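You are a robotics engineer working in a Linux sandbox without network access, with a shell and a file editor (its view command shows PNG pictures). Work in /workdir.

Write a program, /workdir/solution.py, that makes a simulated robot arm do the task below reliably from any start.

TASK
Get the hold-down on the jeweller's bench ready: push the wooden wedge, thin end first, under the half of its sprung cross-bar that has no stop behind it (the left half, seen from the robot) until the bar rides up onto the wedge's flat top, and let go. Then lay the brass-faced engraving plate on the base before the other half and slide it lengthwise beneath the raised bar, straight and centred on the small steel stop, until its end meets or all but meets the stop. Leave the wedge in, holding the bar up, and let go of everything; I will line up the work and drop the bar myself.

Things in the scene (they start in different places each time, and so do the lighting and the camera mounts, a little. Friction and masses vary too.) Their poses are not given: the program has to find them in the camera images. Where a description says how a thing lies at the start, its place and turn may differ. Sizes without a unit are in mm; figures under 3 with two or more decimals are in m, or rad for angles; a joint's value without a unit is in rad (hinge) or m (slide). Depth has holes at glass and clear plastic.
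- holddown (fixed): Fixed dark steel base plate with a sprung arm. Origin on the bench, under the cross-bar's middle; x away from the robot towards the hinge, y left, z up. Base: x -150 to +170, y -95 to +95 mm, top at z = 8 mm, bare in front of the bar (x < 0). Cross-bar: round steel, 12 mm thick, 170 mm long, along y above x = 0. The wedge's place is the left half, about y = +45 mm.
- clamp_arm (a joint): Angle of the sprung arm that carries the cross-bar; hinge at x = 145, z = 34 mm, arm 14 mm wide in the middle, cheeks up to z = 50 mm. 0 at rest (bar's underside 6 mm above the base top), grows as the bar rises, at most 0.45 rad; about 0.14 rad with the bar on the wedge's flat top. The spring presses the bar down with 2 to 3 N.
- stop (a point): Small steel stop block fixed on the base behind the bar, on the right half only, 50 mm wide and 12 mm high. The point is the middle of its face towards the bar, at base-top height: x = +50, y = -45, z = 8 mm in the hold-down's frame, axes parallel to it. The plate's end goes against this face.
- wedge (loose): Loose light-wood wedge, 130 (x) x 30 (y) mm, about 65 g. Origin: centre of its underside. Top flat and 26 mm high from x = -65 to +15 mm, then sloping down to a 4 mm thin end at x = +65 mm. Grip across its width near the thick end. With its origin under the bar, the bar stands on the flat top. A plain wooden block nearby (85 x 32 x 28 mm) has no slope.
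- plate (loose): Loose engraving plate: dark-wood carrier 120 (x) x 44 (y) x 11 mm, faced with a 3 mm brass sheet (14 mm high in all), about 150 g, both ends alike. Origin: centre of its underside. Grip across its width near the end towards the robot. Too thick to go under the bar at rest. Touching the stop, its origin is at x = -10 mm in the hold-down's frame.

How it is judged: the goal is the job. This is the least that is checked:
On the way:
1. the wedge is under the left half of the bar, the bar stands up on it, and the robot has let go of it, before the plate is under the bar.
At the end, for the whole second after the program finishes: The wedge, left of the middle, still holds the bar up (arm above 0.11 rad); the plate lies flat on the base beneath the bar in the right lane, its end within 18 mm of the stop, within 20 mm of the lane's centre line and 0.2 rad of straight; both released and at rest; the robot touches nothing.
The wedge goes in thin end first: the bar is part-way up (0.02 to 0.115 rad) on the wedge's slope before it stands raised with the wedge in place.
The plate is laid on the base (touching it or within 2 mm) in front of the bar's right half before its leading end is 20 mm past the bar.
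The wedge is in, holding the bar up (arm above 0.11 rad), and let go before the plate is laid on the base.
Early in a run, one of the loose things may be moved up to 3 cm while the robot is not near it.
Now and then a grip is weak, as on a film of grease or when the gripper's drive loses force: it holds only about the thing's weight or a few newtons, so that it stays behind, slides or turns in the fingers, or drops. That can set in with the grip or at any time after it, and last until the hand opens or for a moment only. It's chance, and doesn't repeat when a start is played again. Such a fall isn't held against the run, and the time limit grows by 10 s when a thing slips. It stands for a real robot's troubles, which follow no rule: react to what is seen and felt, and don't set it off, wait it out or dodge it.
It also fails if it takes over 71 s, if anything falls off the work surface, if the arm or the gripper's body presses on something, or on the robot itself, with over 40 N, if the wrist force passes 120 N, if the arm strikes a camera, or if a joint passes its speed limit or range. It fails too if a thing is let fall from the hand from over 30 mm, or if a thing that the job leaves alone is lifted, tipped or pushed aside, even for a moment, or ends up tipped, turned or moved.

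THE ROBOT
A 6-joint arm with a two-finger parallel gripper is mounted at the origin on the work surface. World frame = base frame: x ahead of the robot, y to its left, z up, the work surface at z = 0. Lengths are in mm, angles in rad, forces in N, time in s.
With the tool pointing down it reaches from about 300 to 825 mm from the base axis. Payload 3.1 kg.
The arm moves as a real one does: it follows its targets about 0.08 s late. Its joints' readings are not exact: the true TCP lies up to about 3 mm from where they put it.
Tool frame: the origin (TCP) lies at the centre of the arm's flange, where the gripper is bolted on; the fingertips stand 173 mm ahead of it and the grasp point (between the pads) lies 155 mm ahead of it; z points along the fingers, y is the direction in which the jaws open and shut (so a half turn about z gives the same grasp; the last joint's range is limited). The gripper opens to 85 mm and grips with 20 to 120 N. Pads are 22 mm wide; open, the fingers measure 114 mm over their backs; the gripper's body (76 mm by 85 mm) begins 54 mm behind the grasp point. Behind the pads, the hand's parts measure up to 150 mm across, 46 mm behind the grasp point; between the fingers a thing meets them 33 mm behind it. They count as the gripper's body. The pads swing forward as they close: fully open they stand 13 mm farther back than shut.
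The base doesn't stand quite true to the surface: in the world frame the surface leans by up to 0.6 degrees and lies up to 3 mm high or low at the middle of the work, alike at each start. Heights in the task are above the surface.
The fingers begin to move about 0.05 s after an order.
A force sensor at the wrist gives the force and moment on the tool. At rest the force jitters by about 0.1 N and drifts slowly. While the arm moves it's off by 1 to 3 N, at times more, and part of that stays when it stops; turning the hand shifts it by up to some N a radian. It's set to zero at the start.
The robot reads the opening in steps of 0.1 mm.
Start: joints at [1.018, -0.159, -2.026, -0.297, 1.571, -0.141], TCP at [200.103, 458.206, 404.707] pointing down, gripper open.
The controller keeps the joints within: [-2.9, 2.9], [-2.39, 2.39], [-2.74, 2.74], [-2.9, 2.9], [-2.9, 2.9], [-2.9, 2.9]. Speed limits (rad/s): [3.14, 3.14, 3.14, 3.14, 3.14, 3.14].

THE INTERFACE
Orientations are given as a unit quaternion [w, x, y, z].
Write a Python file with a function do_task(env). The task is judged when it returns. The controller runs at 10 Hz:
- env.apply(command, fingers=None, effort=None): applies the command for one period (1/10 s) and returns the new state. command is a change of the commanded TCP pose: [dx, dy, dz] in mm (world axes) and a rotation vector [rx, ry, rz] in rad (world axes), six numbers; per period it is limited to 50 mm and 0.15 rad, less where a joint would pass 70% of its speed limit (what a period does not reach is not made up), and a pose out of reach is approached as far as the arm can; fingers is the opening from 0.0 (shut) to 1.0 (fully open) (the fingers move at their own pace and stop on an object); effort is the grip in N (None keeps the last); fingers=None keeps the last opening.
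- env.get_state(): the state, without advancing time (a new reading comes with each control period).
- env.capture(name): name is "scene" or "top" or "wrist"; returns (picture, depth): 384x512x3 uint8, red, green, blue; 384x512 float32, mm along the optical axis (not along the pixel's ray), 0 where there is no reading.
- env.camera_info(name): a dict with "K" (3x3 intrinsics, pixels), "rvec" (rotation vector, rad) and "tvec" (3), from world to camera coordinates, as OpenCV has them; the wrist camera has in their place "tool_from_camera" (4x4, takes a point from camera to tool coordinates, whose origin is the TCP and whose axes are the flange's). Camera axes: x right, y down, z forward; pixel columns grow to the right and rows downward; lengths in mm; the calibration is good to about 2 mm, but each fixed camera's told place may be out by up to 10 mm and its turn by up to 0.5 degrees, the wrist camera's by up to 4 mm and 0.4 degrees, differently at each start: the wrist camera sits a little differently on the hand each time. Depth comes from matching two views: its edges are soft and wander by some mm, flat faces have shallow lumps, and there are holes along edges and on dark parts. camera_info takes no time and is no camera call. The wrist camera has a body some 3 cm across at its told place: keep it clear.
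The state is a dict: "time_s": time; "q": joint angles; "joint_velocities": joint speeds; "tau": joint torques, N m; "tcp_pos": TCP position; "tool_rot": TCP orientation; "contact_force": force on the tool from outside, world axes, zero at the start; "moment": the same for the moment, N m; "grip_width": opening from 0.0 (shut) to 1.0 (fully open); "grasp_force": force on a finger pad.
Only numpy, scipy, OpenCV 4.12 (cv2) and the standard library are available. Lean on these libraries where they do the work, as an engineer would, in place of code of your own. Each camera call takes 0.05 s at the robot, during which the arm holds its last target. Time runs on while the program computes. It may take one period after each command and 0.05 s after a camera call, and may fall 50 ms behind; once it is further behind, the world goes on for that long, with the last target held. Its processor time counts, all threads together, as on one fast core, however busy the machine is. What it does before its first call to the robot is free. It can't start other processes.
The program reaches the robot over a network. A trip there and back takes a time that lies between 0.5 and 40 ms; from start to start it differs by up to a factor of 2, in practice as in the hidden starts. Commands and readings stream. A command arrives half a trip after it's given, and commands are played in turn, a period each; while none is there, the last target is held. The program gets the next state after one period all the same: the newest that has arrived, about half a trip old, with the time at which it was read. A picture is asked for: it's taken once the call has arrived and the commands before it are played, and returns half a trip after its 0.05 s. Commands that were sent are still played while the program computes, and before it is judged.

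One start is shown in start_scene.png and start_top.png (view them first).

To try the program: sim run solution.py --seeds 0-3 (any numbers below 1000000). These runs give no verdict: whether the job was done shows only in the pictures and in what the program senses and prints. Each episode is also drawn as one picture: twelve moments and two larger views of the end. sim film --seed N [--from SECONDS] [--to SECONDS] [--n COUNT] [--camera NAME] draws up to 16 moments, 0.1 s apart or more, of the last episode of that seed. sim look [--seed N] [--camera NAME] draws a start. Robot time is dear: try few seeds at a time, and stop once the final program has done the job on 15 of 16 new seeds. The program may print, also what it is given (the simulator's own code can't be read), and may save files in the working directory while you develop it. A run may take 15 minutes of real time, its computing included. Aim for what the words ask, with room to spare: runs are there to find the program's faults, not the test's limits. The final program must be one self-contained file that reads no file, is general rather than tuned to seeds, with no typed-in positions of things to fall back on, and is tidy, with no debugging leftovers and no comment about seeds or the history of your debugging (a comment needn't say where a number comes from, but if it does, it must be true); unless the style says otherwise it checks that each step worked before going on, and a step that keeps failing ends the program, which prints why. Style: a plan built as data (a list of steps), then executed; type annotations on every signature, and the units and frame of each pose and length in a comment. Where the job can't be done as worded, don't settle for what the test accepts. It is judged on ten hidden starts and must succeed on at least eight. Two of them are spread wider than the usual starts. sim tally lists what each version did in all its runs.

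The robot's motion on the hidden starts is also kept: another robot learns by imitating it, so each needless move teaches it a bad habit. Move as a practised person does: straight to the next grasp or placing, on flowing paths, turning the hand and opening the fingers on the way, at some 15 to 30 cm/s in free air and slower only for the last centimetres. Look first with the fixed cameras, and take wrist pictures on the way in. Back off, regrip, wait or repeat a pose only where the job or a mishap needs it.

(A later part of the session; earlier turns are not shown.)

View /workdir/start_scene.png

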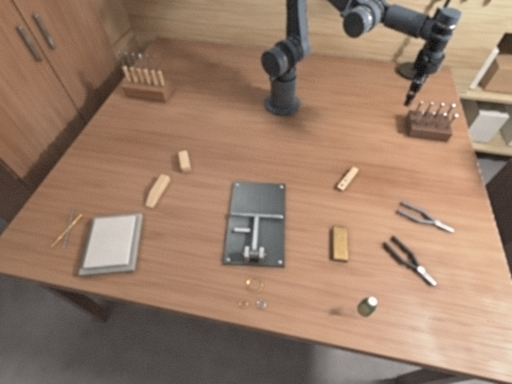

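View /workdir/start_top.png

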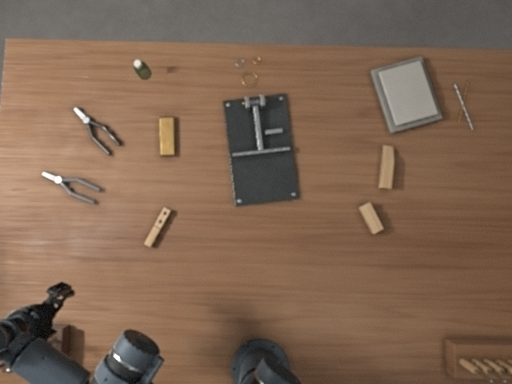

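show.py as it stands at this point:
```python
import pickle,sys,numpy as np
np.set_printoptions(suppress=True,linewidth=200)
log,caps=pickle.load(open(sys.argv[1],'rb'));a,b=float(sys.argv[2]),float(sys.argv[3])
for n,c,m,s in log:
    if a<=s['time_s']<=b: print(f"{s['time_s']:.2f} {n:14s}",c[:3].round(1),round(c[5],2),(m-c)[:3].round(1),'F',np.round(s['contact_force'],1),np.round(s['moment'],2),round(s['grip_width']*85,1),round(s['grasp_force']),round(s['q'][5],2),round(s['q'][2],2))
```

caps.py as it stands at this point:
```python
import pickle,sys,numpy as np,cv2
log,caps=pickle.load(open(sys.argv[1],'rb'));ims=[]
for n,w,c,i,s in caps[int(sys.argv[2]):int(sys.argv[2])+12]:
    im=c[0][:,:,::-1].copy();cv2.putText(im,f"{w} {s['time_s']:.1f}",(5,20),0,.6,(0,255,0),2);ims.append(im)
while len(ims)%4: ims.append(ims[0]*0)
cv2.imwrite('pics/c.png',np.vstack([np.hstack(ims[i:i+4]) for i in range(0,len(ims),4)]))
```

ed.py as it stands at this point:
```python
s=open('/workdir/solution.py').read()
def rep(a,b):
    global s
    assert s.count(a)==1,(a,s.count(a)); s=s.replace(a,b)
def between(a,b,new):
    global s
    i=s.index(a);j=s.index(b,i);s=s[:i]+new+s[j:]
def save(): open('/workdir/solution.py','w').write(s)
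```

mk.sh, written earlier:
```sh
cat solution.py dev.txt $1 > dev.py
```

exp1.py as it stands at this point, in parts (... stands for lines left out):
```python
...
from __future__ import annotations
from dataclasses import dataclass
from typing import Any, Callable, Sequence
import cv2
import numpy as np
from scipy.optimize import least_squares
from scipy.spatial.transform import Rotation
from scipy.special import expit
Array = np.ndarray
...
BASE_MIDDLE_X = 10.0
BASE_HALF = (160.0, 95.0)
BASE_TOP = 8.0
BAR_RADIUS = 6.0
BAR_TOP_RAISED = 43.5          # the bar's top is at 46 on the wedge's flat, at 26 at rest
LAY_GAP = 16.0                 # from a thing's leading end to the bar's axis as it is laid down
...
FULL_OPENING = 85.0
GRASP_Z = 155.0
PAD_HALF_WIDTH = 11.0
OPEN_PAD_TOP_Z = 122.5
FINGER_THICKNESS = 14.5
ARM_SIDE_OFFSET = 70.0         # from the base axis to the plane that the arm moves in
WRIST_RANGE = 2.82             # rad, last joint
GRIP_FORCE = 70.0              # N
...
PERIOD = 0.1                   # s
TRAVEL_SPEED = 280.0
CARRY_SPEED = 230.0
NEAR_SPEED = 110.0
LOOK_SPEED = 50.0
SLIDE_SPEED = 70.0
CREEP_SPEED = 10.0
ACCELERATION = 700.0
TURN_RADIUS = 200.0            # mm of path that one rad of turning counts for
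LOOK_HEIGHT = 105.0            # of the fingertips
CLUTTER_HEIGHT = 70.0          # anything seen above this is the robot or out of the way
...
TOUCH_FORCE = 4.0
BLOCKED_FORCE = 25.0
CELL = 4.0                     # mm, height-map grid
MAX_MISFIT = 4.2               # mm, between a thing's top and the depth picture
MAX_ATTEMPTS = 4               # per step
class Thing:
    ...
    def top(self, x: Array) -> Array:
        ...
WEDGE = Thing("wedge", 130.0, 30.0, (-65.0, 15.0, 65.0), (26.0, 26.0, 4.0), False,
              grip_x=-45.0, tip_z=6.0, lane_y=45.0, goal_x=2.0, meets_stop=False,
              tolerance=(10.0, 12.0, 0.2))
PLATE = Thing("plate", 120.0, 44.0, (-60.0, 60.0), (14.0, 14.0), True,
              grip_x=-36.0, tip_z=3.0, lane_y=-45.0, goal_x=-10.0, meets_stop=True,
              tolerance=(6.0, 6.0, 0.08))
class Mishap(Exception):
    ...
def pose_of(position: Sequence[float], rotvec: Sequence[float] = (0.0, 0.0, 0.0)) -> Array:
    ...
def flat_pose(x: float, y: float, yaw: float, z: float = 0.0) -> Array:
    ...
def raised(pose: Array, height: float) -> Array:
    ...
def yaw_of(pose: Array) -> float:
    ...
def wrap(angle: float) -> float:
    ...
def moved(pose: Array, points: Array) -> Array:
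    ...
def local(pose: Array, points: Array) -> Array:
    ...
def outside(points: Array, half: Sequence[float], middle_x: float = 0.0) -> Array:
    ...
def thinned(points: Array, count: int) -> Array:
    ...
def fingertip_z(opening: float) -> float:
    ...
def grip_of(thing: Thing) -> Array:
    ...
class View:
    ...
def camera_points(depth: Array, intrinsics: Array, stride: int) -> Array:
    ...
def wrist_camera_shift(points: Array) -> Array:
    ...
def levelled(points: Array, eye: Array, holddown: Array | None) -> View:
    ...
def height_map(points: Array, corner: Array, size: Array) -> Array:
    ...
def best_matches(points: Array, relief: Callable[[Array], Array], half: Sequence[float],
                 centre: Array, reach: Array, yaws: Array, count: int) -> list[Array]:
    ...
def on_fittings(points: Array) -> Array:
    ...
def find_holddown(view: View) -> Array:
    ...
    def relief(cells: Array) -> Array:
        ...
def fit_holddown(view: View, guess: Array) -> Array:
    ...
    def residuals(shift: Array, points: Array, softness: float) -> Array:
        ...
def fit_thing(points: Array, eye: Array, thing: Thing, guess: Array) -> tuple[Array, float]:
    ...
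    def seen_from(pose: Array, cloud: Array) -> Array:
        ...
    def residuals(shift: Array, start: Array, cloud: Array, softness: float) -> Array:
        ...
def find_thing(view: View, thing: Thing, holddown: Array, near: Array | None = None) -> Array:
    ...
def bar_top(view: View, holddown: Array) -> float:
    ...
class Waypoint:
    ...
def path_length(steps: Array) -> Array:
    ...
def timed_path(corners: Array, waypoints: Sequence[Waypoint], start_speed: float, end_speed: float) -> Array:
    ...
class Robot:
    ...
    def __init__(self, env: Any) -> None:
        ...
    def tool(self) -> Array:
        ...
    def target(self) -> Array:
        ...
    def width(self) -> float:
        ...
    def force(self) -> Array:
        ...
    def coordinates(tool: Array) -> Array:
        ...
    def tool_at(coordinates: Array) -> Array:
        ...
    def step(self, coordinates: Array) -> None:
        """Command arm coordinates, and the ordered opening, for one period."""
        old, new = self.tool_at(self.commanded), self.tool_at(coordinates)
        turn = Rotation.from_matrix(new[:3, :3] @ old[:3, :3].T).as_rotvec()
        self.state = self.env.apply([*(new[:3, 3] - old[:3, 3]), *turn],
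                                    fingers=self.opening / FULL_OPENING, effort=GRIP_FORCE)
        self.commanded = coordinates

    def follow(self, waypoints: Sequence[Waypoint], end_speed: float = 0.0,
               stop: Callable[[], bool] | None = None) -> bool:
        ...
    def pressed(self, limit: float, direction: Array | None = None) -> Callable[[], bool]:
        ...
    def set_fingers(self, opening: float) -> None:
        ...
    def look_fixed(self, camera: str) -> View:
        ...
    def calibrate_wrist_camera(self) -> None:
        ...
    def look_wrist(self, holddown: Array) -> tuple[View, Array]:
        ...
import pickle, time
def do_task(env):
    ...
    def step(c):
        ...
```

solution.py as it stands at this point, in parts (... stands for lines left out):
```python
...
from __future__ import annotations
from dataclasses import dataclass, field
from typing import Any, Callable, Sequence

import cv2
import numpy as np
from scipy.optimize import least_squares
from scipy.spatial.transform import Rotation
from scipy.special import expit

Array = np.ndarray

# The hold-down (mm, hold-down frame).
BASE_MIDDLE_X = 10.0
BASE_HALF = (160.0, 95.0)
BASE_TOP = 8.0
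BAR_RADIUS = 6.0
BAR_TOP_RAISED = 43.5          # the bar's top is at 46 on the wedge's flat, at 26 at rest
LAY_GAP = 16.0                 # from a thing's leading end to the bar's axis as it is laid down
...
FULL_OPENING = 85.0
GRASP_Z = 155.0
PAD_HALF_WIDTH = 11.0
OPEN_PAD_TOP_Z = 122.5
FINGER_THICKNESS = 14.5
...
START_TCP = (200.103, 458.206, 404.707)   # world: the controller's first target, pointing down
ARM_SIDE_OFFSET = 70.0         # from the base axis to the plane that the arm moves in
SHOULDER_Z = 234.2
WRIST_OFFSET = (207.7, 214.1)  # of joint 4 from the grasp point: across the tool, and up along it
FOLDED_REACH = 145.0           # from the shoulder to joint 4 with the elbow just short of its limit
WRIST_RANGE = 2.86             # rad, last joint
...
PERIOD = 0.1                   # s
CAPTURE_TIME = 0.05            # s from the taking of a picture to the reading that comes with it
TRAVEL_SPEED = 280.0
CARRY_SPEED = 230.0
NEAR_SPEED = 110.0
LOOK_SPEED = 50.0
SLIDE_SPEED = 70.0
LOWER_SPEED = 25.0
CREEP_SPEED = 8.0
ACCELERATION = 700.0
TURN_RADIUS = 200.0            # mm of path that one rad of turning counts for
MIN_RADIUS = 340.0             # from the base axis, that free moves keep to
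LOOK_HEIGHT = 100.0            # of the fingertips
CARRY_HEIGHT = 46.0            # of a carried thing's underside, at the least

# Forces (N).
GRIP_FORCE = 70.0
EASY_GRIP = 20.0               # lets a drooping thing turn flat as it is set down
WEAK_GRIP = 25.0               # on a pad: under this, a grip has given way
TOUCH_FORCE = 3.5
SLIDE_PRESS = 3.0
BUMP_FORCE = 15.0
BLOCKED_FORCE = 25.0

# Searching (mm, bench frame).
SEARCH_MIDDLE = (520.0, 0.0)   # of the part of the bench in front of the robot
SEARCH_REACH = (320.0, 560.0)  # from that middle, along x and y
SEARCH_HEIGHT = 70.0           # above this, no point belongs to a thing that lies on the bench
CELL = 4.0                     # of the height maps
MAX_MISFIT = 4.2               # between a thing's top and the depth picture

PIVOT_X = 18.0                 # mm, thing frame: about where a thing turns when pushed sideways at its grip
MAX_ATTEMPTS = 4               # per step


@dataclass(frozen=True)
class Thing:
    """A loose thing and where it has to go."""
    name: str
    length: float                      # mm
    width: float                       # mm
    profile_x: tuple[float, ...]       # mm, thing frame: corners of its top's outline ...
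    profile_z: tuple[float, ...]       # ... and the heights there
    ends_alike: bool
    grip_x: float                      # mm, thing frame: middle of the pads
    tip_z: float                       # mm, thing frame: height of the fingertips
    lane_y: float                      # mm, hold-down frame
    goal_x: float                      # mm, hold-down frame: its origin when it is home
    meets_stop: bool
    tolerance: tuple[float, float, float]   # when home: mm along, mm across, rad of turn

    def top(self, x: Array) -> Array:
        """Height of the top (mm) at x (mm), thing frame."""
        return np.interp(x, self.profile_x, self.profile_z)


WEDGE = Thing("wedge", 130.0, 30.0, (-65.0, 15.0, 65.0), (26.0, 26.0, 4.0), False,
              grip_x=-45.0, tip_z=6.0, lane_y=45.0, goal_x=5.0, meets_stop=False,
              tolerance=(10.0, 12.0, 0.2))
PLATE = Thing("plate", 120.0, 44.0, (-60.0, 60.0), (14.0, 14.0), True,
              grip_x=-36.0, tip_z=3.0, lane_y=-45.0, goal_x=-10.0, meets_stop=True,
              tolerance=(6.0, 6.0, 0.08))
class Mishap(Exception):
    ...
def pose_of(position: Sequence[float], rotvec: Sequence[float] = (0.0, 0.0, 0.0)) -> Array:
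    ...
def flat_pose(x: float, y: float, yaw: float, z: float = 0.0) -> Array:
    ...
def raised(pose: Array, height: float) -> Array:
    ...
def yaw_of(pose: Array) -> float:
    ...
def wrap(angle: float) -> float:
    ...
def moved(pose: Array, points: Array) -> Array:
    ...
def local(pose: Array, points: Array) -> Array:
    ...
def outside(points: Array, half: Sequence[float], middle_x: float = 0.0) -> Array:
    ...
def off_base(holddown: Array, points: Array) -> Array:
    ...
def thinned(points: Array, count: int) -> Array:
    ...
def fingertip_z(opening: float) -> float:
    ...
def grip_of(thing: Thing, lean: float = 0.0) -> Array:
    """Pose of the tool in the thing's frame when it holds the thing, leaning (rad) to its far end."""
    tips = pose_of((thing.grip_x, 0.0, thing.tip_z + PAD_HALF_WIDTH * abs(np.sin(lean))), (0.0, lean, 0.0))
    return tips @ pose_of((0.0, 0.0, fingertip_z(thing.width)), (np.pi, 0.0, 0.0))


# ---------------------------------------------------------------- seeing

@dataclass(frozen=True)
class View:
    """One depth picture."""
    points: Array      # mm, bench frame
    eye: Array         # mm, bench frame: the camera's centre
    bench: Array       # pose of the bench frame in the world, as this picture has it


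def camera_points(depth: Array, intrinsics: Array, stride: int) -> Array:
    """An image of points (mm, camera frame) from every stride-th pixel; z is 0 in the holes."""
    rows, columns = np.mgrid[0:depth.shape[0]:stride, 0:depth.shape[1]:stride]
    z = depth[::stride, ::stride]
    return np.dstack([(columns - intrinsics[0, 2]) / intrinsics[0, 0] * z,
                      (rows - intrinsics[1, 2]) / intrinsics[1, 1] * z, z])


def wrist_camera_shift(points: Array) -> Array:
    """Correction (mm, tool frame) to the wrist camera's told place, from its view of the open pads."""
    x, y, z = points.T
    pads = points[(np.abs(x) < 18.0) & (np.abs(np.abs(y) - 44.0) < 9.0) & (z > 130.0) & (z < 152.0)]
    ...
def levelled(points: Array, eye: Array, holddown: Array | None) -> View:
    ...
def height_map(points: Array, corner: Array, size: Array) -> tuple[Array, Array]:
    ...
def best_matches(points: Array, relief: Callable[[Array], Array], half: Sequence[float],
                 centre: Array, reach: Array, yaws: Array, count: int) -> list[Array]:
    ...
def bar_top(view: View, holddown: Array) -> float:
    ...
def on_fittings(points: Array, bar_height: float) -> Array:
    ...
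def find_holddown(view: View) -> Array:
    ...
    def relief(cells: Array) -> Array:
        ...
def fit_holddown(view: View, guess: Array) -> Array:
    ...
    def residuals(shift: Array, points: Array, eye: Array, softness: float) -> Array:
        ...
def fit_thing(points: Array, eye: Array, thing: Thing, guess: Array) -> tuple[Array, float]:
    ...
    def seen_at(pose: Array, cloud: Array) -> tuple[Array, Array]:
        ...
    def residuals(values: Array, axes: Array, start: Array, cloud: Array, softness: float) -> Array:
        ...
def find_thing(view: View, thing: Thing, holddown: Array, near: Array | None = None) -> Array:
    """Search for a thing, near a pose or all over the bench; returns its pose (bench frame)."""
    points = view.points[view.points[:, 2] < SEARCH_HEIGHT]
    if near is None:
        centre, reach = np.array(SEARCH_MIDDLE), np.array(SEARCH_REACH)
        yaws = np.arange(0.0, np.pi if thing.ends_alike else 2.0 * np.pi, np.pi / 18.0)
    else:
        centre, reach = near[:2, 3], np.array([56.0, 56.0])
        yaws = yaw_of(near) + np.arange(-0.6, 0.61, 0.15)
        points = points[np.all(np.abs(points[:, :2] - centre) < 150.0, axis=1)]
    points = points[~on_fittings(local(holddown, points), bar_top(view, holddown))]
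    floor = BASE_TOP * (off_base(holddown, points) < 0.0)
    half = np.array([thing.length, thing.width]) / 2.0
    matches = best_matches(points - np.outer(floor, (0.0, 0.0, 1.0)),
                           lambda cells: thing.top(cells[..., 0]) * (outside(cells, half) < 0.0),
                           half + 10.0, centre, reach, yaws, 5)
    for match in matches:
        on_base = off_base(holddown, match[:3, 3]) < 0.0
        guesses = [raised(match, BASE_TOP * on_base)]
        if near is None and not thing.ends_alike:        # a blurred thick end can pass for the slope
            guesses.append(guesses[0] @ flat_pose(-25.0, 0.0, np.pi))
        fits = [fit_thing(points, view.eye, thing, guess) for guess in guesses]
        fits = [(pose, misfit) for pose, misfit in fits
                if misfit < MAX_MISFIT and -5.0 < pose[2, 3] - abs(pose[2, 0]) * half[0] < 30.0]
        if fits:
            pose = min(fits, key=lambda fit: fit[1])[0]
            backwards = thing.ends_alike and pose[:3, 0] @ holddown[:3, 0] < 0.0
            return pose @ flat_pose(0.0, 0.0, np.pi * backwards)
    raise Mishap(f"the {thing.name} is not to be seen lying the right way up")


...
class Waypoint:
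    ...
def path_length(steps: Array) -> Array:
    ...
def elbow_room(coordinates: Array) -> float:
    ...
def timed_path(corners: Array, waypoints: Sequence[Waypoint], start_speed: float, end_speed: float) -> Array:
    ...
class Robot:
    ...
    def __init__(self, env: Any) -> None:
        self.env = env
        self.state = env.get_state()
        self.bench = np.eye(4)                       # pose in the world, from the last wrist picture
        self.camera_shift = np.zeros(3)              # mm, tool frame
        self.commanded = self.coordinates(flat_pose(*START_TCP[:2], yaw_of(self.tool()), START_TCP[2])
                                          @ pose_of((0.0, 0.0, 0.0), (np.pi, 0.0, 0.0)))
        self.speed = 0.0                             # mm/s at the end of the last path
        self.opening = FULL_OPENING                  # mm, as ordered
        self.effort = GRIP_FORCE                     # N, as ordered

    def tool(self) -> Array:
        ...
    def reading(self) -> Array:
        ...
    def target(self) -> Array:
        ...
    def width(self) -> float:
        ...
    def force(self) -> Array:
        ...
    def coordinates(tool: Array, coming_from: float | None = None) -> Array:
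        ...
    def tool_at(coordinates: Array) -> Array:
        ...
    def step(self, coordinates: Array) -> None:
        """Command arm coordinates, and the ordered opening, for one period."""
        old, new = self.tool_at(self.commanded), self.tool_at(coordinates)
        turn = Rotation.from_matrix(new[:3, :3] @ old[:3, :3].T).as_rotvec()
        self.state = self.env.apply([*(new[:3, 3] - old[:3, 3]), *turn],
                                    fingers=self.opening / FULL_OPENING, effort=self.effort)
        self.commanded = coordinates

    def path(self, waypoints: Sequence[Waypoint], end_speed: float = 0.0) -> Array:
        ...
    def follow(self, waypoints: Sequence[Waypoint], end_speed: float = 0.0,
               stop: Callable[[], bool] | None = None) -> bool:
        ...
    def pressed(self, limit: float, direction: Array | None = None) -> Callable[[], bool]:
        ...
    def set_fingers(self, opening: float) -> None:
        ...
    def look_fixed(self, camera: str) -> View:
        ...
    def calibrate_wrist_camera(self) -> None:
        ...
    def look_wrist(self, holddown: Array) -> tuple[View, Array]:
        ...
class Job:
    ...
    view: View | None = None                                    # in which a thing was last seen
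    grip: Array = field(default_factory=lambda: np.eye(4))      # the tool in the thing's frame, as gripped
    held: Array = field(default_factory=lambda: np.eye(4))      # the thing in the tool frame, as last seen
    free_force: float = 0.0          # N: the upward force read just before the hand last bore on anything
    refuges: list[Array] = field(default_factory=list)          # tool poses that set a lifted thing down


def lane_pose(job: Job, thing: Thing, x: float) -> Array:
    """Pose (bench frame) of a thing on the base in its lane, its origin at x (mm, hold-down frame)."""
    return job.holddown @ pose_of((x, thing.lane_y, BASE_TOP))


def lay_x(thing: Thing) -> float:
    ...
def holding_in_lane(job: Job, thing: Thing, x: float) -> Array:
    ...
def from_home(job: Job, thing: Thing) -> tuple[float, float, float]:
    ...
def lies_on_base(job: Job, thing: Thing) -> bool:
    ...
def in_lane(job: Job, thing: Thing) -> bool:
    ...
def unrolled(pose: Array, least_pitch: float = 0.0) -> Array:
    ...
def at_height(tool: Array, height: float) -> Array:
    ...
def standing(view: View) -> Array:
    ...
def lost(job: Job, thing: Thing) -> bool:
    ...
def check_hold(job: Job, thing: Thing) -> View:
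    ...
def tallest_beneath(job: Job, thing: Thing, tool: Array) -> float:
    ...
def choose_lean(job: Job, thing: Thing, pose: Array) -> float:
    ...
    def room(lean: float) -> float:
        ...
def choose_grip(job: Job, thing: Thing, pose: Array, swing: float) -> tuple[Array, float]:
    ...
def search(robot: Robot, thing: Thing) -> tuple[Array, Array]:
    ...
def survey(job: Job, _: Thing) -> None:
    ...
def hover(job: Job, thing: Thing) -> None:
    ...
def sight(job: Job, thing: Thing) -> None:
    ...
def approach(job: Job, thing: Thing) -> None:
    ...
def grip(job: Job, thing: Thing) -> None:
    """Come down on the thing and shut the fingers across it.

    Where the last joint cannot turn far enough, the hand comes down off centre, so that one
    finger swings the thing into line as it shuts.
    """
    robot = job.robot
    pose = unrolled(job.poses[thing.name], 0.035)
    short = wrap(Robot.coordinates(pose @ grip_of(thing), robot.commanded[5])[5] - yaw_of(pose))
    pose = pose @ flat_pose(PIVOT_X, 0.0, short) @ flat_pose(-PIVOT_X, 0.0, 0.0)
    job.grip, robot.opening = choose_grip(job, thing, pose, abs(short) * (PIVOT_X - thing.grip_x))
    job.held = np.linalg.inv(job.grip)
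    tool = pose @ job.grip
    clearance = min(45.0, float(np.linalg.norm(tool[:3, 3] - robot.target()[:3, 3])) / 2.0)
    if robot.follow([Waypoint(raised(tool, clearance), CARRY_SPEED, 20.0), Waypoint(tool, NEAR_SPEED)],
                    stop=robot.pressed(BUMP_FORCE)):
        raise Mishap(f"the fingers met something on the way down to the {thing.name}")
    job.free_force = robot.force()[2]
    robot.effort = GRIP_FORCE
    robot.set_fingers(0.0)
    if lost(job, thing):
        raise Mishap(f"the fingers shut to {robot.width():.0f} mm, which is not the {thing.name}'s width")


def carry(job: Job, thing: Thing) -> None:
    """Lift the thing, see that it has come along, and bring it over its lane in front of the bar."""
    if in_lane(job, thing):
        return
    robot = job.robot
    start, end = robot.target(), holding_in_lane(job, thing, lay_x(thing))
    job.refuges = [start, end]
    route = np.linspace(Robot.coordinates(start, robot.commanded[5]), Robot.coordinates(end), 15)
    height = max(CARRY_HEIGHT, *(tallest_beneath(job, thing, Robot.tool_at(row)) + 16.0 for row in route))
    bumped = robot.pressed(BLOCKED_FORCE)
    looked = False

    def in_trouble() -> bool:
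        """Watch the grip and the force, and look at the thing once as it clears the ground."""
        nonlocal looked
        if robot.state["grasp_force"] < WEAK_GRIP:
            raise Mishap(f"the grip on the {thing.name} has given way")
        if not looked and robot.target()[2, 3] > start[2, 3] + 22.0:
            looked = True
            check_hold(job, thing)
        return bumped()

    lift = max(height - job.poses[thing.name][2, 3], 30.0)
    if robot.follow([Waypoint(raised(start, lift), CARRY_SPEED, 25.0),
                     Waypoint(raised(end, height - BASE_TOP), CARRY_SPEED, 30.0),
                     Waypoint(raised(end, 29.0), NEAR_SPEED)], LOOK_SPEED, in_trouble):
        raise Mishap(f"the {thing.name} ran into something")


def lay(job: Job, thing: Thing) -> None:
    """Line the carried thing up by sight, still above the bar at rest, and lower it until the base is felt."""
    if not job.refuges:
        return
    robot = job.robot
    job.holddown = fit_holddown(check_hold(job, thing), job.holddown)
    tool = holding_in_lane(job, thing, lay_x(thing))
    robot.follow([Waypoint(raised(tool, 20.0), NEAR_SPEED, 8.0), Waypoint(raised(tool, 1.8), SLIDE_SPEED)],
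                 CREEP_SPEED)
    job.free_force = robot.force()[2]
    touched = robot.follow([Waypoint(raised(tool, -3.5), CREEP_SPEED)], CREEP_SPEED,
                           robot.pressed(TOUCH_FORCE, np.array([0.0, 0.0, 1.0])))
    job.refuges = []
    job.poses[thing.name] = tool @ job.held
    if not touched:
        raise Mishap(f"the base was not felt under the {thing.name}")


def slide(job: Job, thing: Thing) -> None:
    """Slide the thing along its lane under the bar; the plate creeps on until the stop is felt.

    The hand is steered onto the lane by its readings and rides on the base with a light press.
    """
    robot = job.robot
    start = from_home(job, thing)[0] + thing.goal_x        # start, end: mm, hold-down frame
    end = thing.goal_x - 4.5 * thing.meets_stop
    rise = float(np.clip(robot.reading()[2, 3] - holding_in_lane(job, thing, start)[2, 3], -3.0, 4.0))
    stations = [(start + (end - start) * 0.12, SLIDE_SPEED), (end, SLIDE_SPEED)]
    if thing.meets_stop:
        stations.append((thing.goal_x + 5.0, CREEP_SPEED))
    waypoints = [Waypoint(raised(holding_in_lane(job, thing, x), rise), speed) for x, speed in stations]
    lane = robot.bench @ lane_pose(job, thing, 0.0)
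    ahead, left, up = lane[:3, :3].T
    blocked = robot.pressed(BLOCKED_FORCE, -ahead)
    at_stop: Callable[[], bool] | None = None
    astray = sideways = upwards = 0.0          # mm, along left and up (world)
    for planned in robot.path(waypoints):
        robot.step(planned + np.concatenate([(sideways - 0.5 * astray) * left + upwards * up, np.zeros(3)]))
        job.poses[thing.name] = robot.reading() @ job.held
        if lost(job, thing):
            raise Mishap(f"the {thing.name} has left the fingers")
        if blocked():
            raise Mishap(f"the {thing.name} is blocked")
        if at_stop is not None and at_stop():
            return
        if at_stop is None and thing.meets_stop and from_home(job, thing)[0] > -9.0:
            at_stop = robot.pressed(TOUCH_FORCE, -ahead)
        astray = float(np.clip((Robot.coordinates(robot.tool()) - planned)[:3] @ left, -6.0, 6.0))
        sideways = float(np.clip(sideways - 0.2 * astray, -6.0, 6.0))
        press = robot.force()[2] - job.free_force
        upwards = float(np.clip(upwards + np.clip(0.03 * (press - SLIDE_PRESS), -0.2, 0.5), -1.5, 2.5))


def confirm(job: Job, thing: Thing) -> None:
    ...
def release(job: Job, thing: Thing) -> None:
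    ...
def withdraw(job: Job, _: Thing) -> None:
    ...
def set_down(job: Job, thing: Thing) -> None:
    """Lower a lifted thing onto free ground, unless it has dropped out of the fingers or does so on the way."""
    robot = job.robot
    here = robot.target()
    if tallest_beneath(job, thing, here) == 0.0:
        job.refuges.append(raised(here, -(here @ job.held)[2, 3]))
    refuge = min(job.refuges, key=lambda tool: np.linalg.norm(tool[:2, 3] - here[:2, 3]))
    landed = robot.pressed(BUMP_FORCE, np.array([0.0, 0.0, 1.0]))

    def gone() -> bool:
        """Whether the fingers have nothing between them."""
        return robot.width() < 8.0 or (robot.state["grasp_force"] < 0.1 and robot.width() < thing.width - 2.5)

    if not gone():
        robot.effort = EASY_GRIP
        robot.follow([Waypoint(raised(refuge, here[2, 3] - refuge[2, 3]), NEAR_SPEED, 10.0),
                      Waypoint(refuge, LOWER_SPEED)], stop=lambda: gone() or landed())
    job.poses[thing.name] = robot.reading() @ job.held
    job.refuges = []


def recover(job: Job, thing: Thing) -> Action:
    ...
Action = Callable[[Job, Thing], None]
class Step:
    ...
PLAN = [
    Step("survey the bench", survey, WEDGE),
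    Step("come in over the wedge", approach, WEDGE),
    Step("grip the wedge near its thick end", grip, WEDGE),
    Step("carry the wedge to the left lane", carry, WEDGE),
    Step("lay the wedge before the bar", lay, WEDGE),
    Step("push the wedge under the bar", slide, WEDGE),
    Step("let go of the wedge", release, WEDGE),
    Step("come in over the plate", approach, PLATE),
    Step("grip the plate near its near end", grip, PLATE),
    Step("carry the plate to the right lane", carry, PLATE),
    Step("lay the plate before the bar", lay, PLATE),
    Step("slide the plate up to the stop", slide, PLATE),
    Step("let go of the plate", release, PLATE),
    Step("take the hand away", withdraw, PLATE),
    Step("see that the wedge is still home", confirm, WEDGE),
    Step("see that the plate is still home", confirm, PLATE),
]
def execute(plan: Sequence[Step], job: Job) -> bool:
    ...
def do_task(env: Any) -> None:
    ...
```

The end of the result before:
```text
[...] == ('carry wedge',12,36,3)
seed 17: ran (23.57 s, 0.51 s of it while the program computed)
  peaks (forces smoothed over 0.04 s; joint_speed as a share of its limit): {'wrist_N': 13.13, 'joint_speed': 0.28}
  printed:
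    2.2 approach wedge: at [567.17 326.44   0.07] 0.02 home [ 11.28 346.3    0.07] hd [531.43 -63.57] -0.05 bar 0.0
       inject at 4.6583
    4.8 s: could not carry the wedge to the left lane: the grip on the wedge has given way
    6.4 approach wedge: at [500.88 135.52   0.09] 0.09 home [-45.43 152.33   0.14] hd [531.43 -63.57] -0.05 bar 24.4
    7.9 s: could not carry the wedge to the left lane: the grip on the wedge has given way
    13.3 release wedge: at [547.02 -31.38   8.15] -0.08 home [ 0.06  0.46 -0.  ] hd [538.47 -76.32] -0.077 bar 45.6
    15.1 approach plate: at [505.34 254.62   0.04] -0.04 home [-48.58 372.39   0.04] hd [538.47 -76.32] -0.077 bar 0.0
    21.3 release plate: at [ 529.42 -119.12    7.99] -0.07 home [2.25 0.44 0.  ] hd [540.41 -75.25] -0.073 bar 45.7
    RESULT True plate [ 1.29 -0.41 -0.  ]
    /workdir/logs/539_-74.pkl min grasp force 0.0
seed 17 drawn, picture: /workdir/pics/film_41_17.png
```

```bash
cd /workdir; python3 show.py logs/552_-117.pkl 14.4 16.2 | cut -c1-130;  python3 show.py logs/552_-117.pkl 21 22.2 | cut -c1-130; python3 caps.py logs/552_-117.pkl 7
```

View /workdir/pics/c.png

```text
14.46 grip plate     [ 453.2 -239.    54.5] -0.11 [ 2.6 -1.7 15.3] F [-1.4  0.3 -0.7] [ 0.01  0.02 -0.01] 70.0 0 -0.51 -2.23
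14.56 grip plate     [ 453.1 -239.1   43.7] -0.11 [ 2.5 -1.8 12.4] F [-0.8 -0.1 -1.5] [-0.   -0.    0.01] 70.0 0 -0.51 -2.24
14.66 grip plate     [ 453.  -239.1   33.6] -0.11 [ 2.8 -2.  11.9] F [-0.3 -0.4 -0.4] [ 0.01  0.01 -0.02] 70.0 0 -0.51 -2.24
14.76 grip plate     [ 453.  -239.2   25. ] -0.11 [ 2.8 -2.  10.6] F [-0.2 -0.2 -0.3] [-0.    0.01  0.  ] 70.0 0 -0.51 -2.24
14.86 grip plate     [ 452.9 -239.2   22. ] -0.11 [ 2.1 -1.6  5.7] F [ 0.1  0.3 -0.6] [-0.02  0.02  0.  ] 70.0 0 -0.51 -2.24
14.96 grip plate     [ 452.9 -239.2   22. ] -0.11 [ 1.4 -1.1  2.1] F [-0.8  0.3 -0.3] [ 0.02  0.01 -0.01] 65.4 0 -0.51 -2.24
15.06 grip plate     [ 452.9 -239.2   22. ] -0.11 [ 1.  -0.9  1.5] F [-0.1 -0.2  0.3] [-0.02  0.02  0.  ] 50.9 0 -0.51 -2.25
15.16 grip plate     [ 452.9 -239.2   22. ] -0.11 [2.1 1.1 2.3] F [-16.8   6.1  26.8] [1.8  3.04 0.31] 41.9 78 -0.52 -2.25
15.26 grip plate     [ 452.9 -239.2   22. ] -0.11 [2.2 1.  2.2] F [-19.8  11.1  31.1] [2.81 3.74 0.48] 41.9 80 -0.52 -2.25
15.36 carry plate    [ 453.  -239.2   25. ] -0.11 [ 2.1  1.  -0.6] F [-13.8   7.6  20.7] [1.87 2.61 0.31] 41.9 76 -0.52 -2.25
15.46 carry plate    [ 453.  -239.1   33.7] -0.11 [ 0.4  1.6 -8.5] F [-1.3  1.  -2.5] [0.05 0.11 0.01] 41.7 71 -0.52 -2.25
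15.56 carry plate    [ 453.  -239.2   30.8] -0.11 [0.9 0.5 0.6] F [ 0.8 -0.5  1.2] [-0.07 -0.03 -0.01] 41.7 71 -0.52 -2.25
15.66 carry plate    [ 453.  -239.2   26.3] -0.11 [0.6 0.3 4.1] F [ 1.   0.2 -0.1] [-0.04 -0.05  0.02] 41.7 71 -0.52 -2.25
15.76 carry plate    [ 453.  -239.2   23.5] -0.11 [0.1 0.1 3.2] F [-0.6  1.1 -2. ] [0.02 0.09 0.  ] 41.7 71 -0.51 -2.25
15.86 carry plate    [ 452.9 -239.2   22. ] -0.11 [ 0.4 -0.3  2.4] F [-2.8  2.   4.8] [0.39 0.45 0.04] 41.7 75 -0.51 -2.25
15.96 carry plate    [ 452.9 -239.2   22. ] -0.11 [ 0.6 -0.7  1.7] F [-0.  -5.   2.9] [-0.62 -0.11 -0.03] 46.4 1 -0.51 -2.25
16.06 carry plate    [ 452.9 -239.2   22. ] -0.11 [-0.  -1.1  0.8] F [-0.3  0.5 -0.2] [-0.01 -0.01 -0.01] 60.9 0 -0.51 -2.25
16.16 carry plate    [ 452.9 -239.2   22. ] -0.11 [-0.3 -1.3  0.5] F [-0.   0.9 -0.1] [ 0.01 -0.01  0.  ] 69.9 0 -0.51 -2.25
21.02 grip plate     [ 454.8 -237.5   45. ] -0.15 [ 3.  -1.6 12.3] F [-0.5  0.4 -1.2] [-0.01 -0.01  0.  ] 70.0 0 -0.46 -2.21
21.12 grip plate     [ 454.7 -237.5   35. ] -0.15 [ 3.3 -1.7 11.7] F [-0.1  0.9 -0.9] [ 0.01 -0.02  0.01] 70.0 0 -0.46 -2.21
21.23 grip plate     [ 454.6 -237.6   26.5] -0.15 [ 3.3 -1.6 10.4] F [-0.7  1.1 -0.1] [-0.01 -0.01  0.  ] 70.0 0 -0.46 -2.21
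21.32 grip plate     [ 454.6 -237.6   23.6] -0.15 [ 2.1 -1.2  5.1] F [-0.1  0.1 -1.1] [0.01 0.   0.  ] 70.0 0 -0.46 -2.21
21.43 grip plate     [ 454.6 -237.6   23.6] -0.15 [ 1.4 -0.8  1.8] F [ 0.1  0.4 -0.7] [-0.02 -0.02  0.02] 65.4 0 -0.46 -2.22
21.52 grip plate     [ 454.6 -237.6   23.6] -0.15 [ 1.  -0.7  1.2] F [ 0.2  0.  -0.1] [-0.   -0.03 -0.01] 50.9 0 -0.46 -2.22
21.62 grip plate     [ 454.6 -237.6   23.6] -0.15 [ 1.3 -1.1  1.6] F [ 1.  -0.4  7.5] [-0.2  -0.2   0.01] 41.6 71 -0.46 -2.22
21.73 grip plate     [ 454.6 -237.6   23.6] -0.15 [ 1.2 -1.1  1.6] F [0.  0.3 4. ] [-0.02  0.01  0.01] 41.6 71 -0.46 -2.22
21.82 carry plate    [ 454.6 -237.6   26.5] -0.15 [ 1.1 -1.  -1.3] F [ 1.4 -0.7  4.7] [-0.21 -0.26  0.01] 41.6 71 -0.46 -2.22
21.93 carry plate    [ 454.7 -237.5   35.1] -0.15 [-1.   0.4 -9.3] F [ 0.4  0.3 -2.1] [-0.02 -0.05 -0.  ] 41.6 71 -0.46 -2.22
22.02 carry plate    [ 454.8 -237.4   49.5] -0.15 [ -2.3   1.6 -15.5] F [-0.3  0.5 -1.8] [-0.01  0.01  0.01] 41.6 71 -0.46 -2.22
22.19 carry plate    [ 454.8 -235.8   66.2] -0.14 [ -4.8   2.1 -19. ] F [-1.6  1.1 -4.5] [-0.01  0.14 -0.01] 41.6 71 -0.46 -2.22
```

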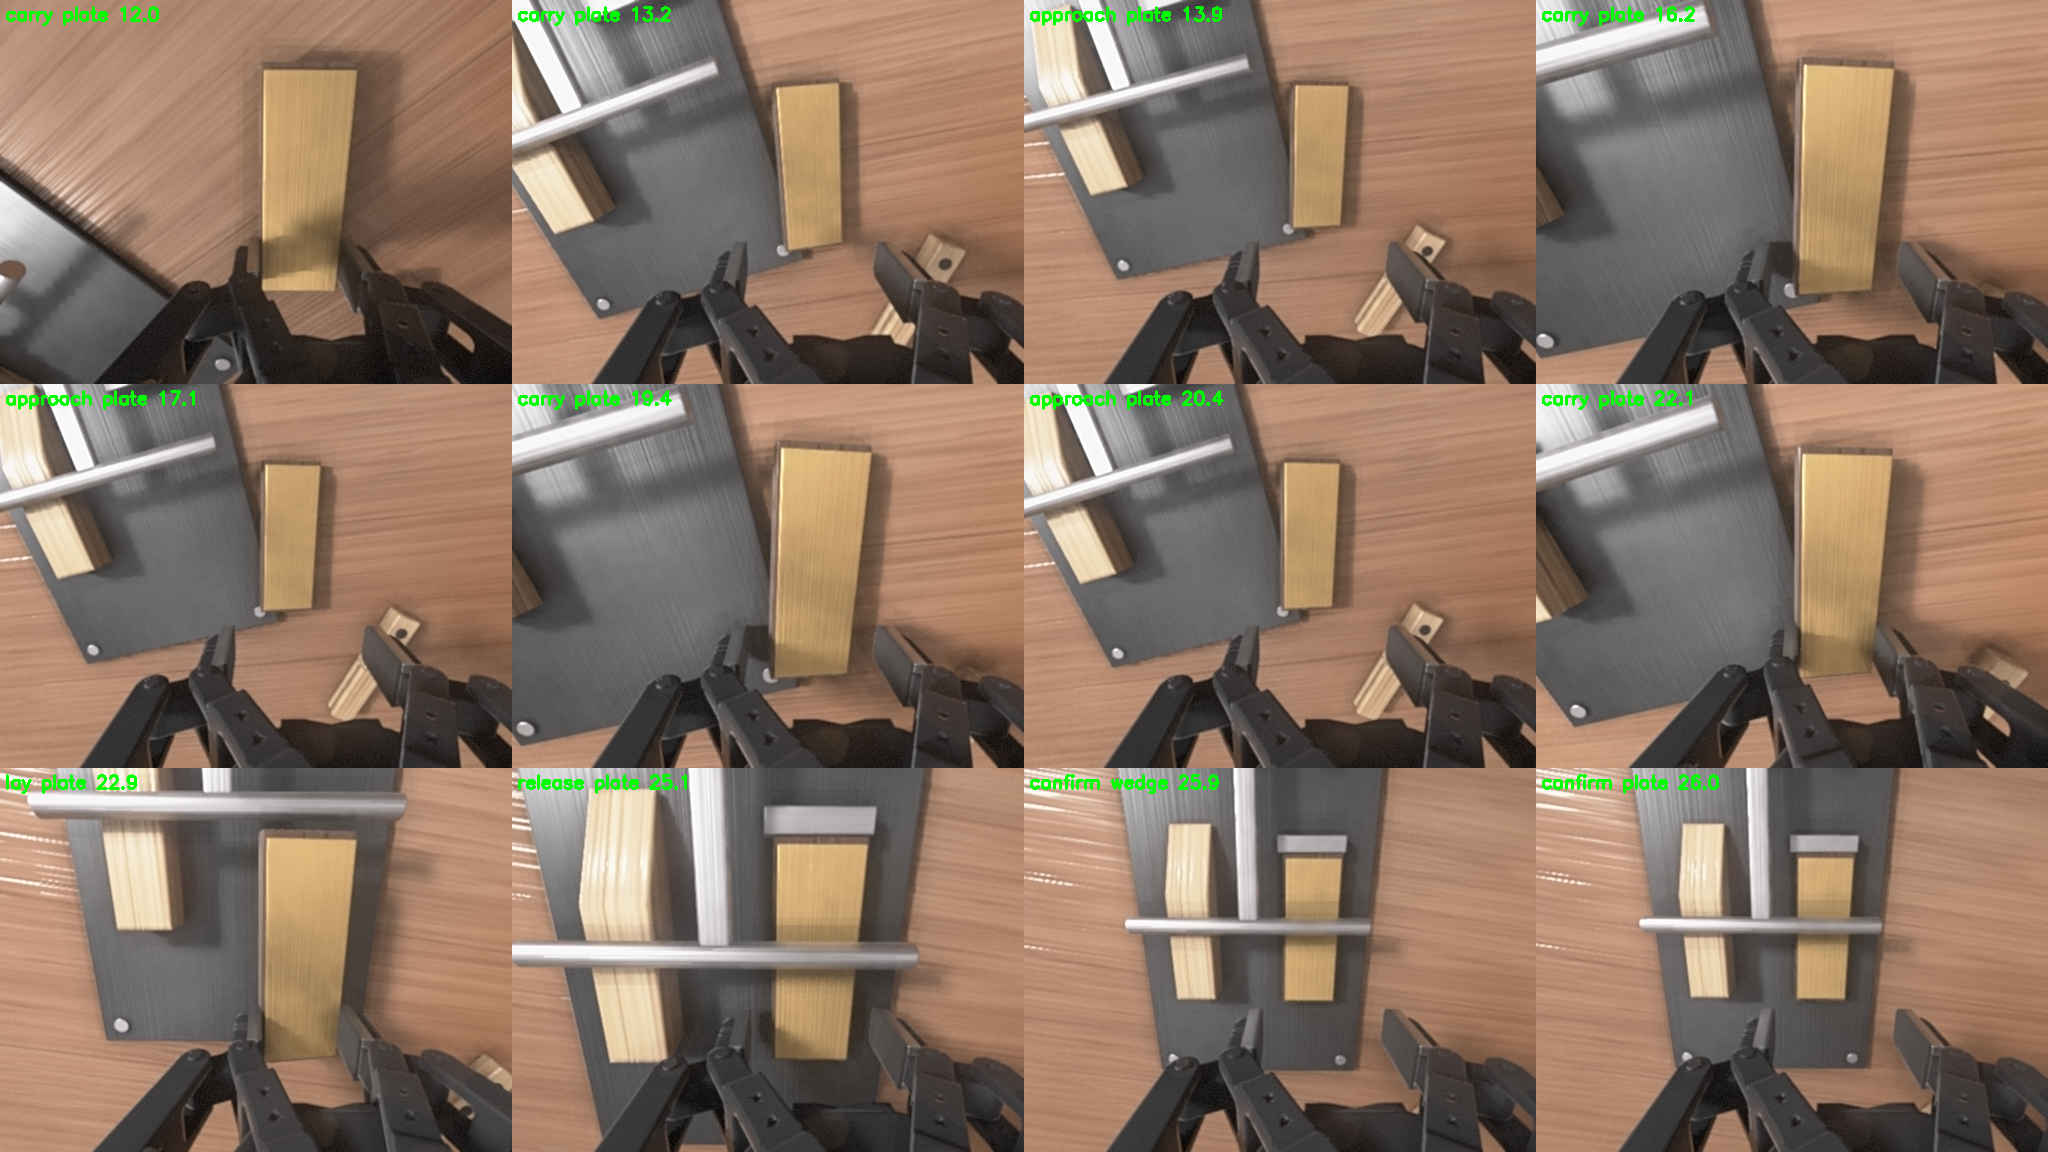

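```bash
cd /workdir; python3 - <<'E'
from ed import *
import ed
rep("EASY_GRIP = 20.0               # lets a drooping thing turn flat as it is set down\n","")
rep("effort=self.effort)","effort=GRIP_FORCE)")
rep("        self.effort = GRIP_FORCE                     # N, as ordered\n","")
rep("        robot.effort = EASY_GRIP\n","")
rep("    robot.effort = GRIP_FORCE\n","")
rep("LOWER_SPEED = 25.0","LOWER_SPEED = 20.0")
rep("landed = robot.pressed(BUMP_FORCE, np.array([0.0, 0.0, 1.0]))","landed = robot.pressed(BLOCKED_FORCE, UP)      # a drooping thing turns flat under less than this")
rep("robot.pressed(TOUCH_FORCE, np.array([0.0, 0.0, 1.0]))","robot.pressed(TOUCH_FORCE, UP)")
rep("Array = np.ndarray\n","Array = np.ndarray\nUP = np.array([0.0, 0.0, 1.0])\n")
rep("np.outer(floor, (0.0, 0.0, 1.0))","np.outer(floor, UP)")
rep("    bumped = robot.pressed(BLOCKED_FORCE)\n","")
rep("        return bumped()","        return looked and bool(np.linalg.norm(robot.force() - job.free_force) > BLOCKED_FORCE)")
ed.s=ed.s.replace("job.free_force = robot.force()[2]","job.free_force = robot.force()")
rep("press = robot.force()[2] - job.free_force","press = (robot.force() - job.free_force) @ up")
between("@dataclass\nclass Job","def lane_pose",'''@dataclass
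class Job:
    """What is known so far. Poses and points (mm) are in the bench frame unless it says otherwise."""
    robot: Robot
    holddown: Array = field(default_factory=lambda: np.eye(4))
    poses: dict[str, Array] = field(default_factory=dict)              # of the things, as last known
    clutter: Array = field(default_factory=lambda: np.empty((0, 3)))   # points that stand above the bench
    view: View | None = None                                           # in which a thing was last sought
    grip: Array = field(default_factory=lambda: np.eye(4))             # the tool in the thing's frame, as gripped
    held: Array = field(default_factory=lambda: np.eye(4))             # the thing in the tool frame, as last seen
    free_force: Array = field(default_factory=lambda: np.zeros(3))     # N, world: read while bearing on nothing
    refuges: list[Array] = field(default_factory=list)                 # tool poses that set a lifted thing down


''')
rep('''    pose = unrolled(job.poses[thing.name], 0.035)
''','''    roll = abs(job.poses[thing.name][2, 1])        # rad; the fingers take it out, which lifts the low side
    pose = raised(unrolled(job.poses[thing.name], 0.035), thing.width / 4.0 * roll if roll > 0.1 else 0.0)
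''')
save()
t=open('inj.txt').read().replace("            return ap(c,fingers=fingers,effort=effort)","""            r=dict(ap(c,fingers=fingers,effort=effort))
            if st['done'] and st['k']<SC[3]+3 and r['grasp_force']>0: r['grasp_force']=70.
            if st['done'] and not st['on']: st['k']+=1
            return r""")
open('inj.txt','w').write(t)
E
sh mk.sh inj.txt
t(){ echo "$2" > scen.txt; echo "== $2"; sim run dev.py --seeds $1-$1 | grep -v "survey\|lay [wp].*: at\|confirm [wp].*: at\|1 run"; }
t 18 "('carry plate',7,43.7,3)"; t 19 "('carry wedge',7,29.93,99)"
```

```text
== ('carry plate',7,43.7,3)
seed 18: ran (38.09 s, 1.07 s of it while the program computed)
  peaks (forces smoothed over 0.04 s; joint_speed as a share of its limit): {'wrist_N': 93.51, 'joint_speed': 0.45}
  printed:
    2.6 approach wedge: at [606.82 322.3    0.24] 2.3 home [ 12.9  325.6    2.47] hd [527.69 -40.19] -0.167 bar 23.4
       hold [ 0.73 -0.85 -0.85] 0.0 -0.002
       hold [ 0.8  -0.71 -0.74] -0.002 -0.001
    9.3 release wedge: at [533.78  -6.15   8.19] -0.19 home [-1.43 -0.65  0.  ] hd [521.79 -48.99] -0.192 bar 45.6
    11.3 approach plate: at [422.99 330.79   0.07] 0.43 home [-159.62  398.87    0.62] hd [521.79 -48.99] -0.192 bar 0.0
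       hold [-0.59  0.88 -1.99] 0.012 0.004
       inject at 13.3167
    15.1 s: could not lay the plate before the bar: the plate has slipped in the fingers
    19.4 release plate: at [508.13 -90.21   8.1 ] -0.18 home [2.38 0.32 0.01] hd [523.86 -47.7 ] -0.185 bar 46.7
    20.2 s: could not see that the wedge is still home: the wedge is not to be seen lying the right way up
    23.7 approach wedge: at [540.51 -15.43   8.2 ] 2.13 home [  7.56 -11.05   2.32] hd [521.79 -46.41] -0.19 bar 46.9
    24.4 s: could not grip the wedge near its thick end: the fingers met something on the way down to the wedge
    25.2 approach wedge: at [540.45 -14.67   8.11] 2.13 home [  7.35 -10.32   2.32] hd [521.79 -46.41] -0.19 bar 46.9
    26.1 s: could not grip the wedge near its thick end: the fingers met something on the way down to the wedge
    27.1 s: could not carry the wedge to the left lane: the wedge has slipped in the fingers
    28.8 approach wedge: at [540.95 -14.82   8.96] 2.15 home [  7.87 -10.36   2.34] hd [521.79 -46.41] -0.19 bar 46.8
    30.2 s: could not carry the wedge to the left lane: the wedge has slipped in the fingers
    31.8 approach wedge: at [540.72 -14.97   8.85] 2.14 home [  7.67 -10.56   2.33] hd [521.79 -46.41] -0.19 bar 46.8
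    32.5 s: could not grip the wedge near its thick end: the fingers met something on the way down to the wedge
    33.6 s: could not carry the wedge to the left lane: the wedge has slipped in the fingers
    35.2 approach wedge: at [535.25 -16.67   8.56] 2.15 home [  2.62 -13.26   2.34] hd [521.79 -46.41] -0.19 bar 46.4
    36.7 s: could not carry the wedge to the left lane: the wedge has slipped in the fingers
    Giving up: that step has failed 4 times.
    RESULT False plate [ 4.85 -0.59  0.01]
    /workdir/logs/521_-46.pkl min grasp force 0.0
seed 18 drawn, picture: /workdir/pics/film_42_18.png
== ('carry wedge',7,29.93,99)
seed 19: ran (19.17 s, 0.62 s of it while the program computed)
  peaks (forces smoothed over 0.04 s; joint_speed as a share of its limit): {'wrist_N': 28.0, 'joint_speed': 0.32}
  printed:
    1.8 approach wedge: at [417.54 335.23   0.17] -0.22 home [-220.87  203.73   -0.04] hd [587.31  53.02] -0.173 bar 0.0
       hold [ 0.04 -0.11  0.08] 0.002 -0.003
       inject at 3.825
    4.8 s: could not lay the wedge before the bar: the wedge has slipped in the fingers
    6.6 approach wedge: at [514.76 108.56   8.06] -0.17 home [-80.49  11.09   0.03] hd [577.7   38.68] -0.199 bar 25.8
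    9.6 release wedge: at [586.76  79.59   8.24] -0.19 home [-4.19 -3.1   0.01] hd [577.7   38.68] -0.199 bar 45.7
    11.4 approach plate: at [ 511.91 -202.62    0.02] -0.01 home [  -6.85 -204.54    0.19] hd [577.7   38.68] -0.199 bar 45.9
       hold [-1.37 -0.06 -1.35] 0.002 0.005
       hold [-1.18  0.19 -1.25] 0.001 0.006
    16.9 release plate: at [563.01  -4.48   8.1 ] -0.19 home [ 1.84 -1.    0.  ] hd [579.89  39.09] -0.194 bar 45.7
    RESULT True plate [ 1.77 -2.18 -0.01]
    /workdir/logs/579_40.pkl min grasp force 0.0
seed 19 drawn, picture: /workdir/pics/film_43_19.png
```

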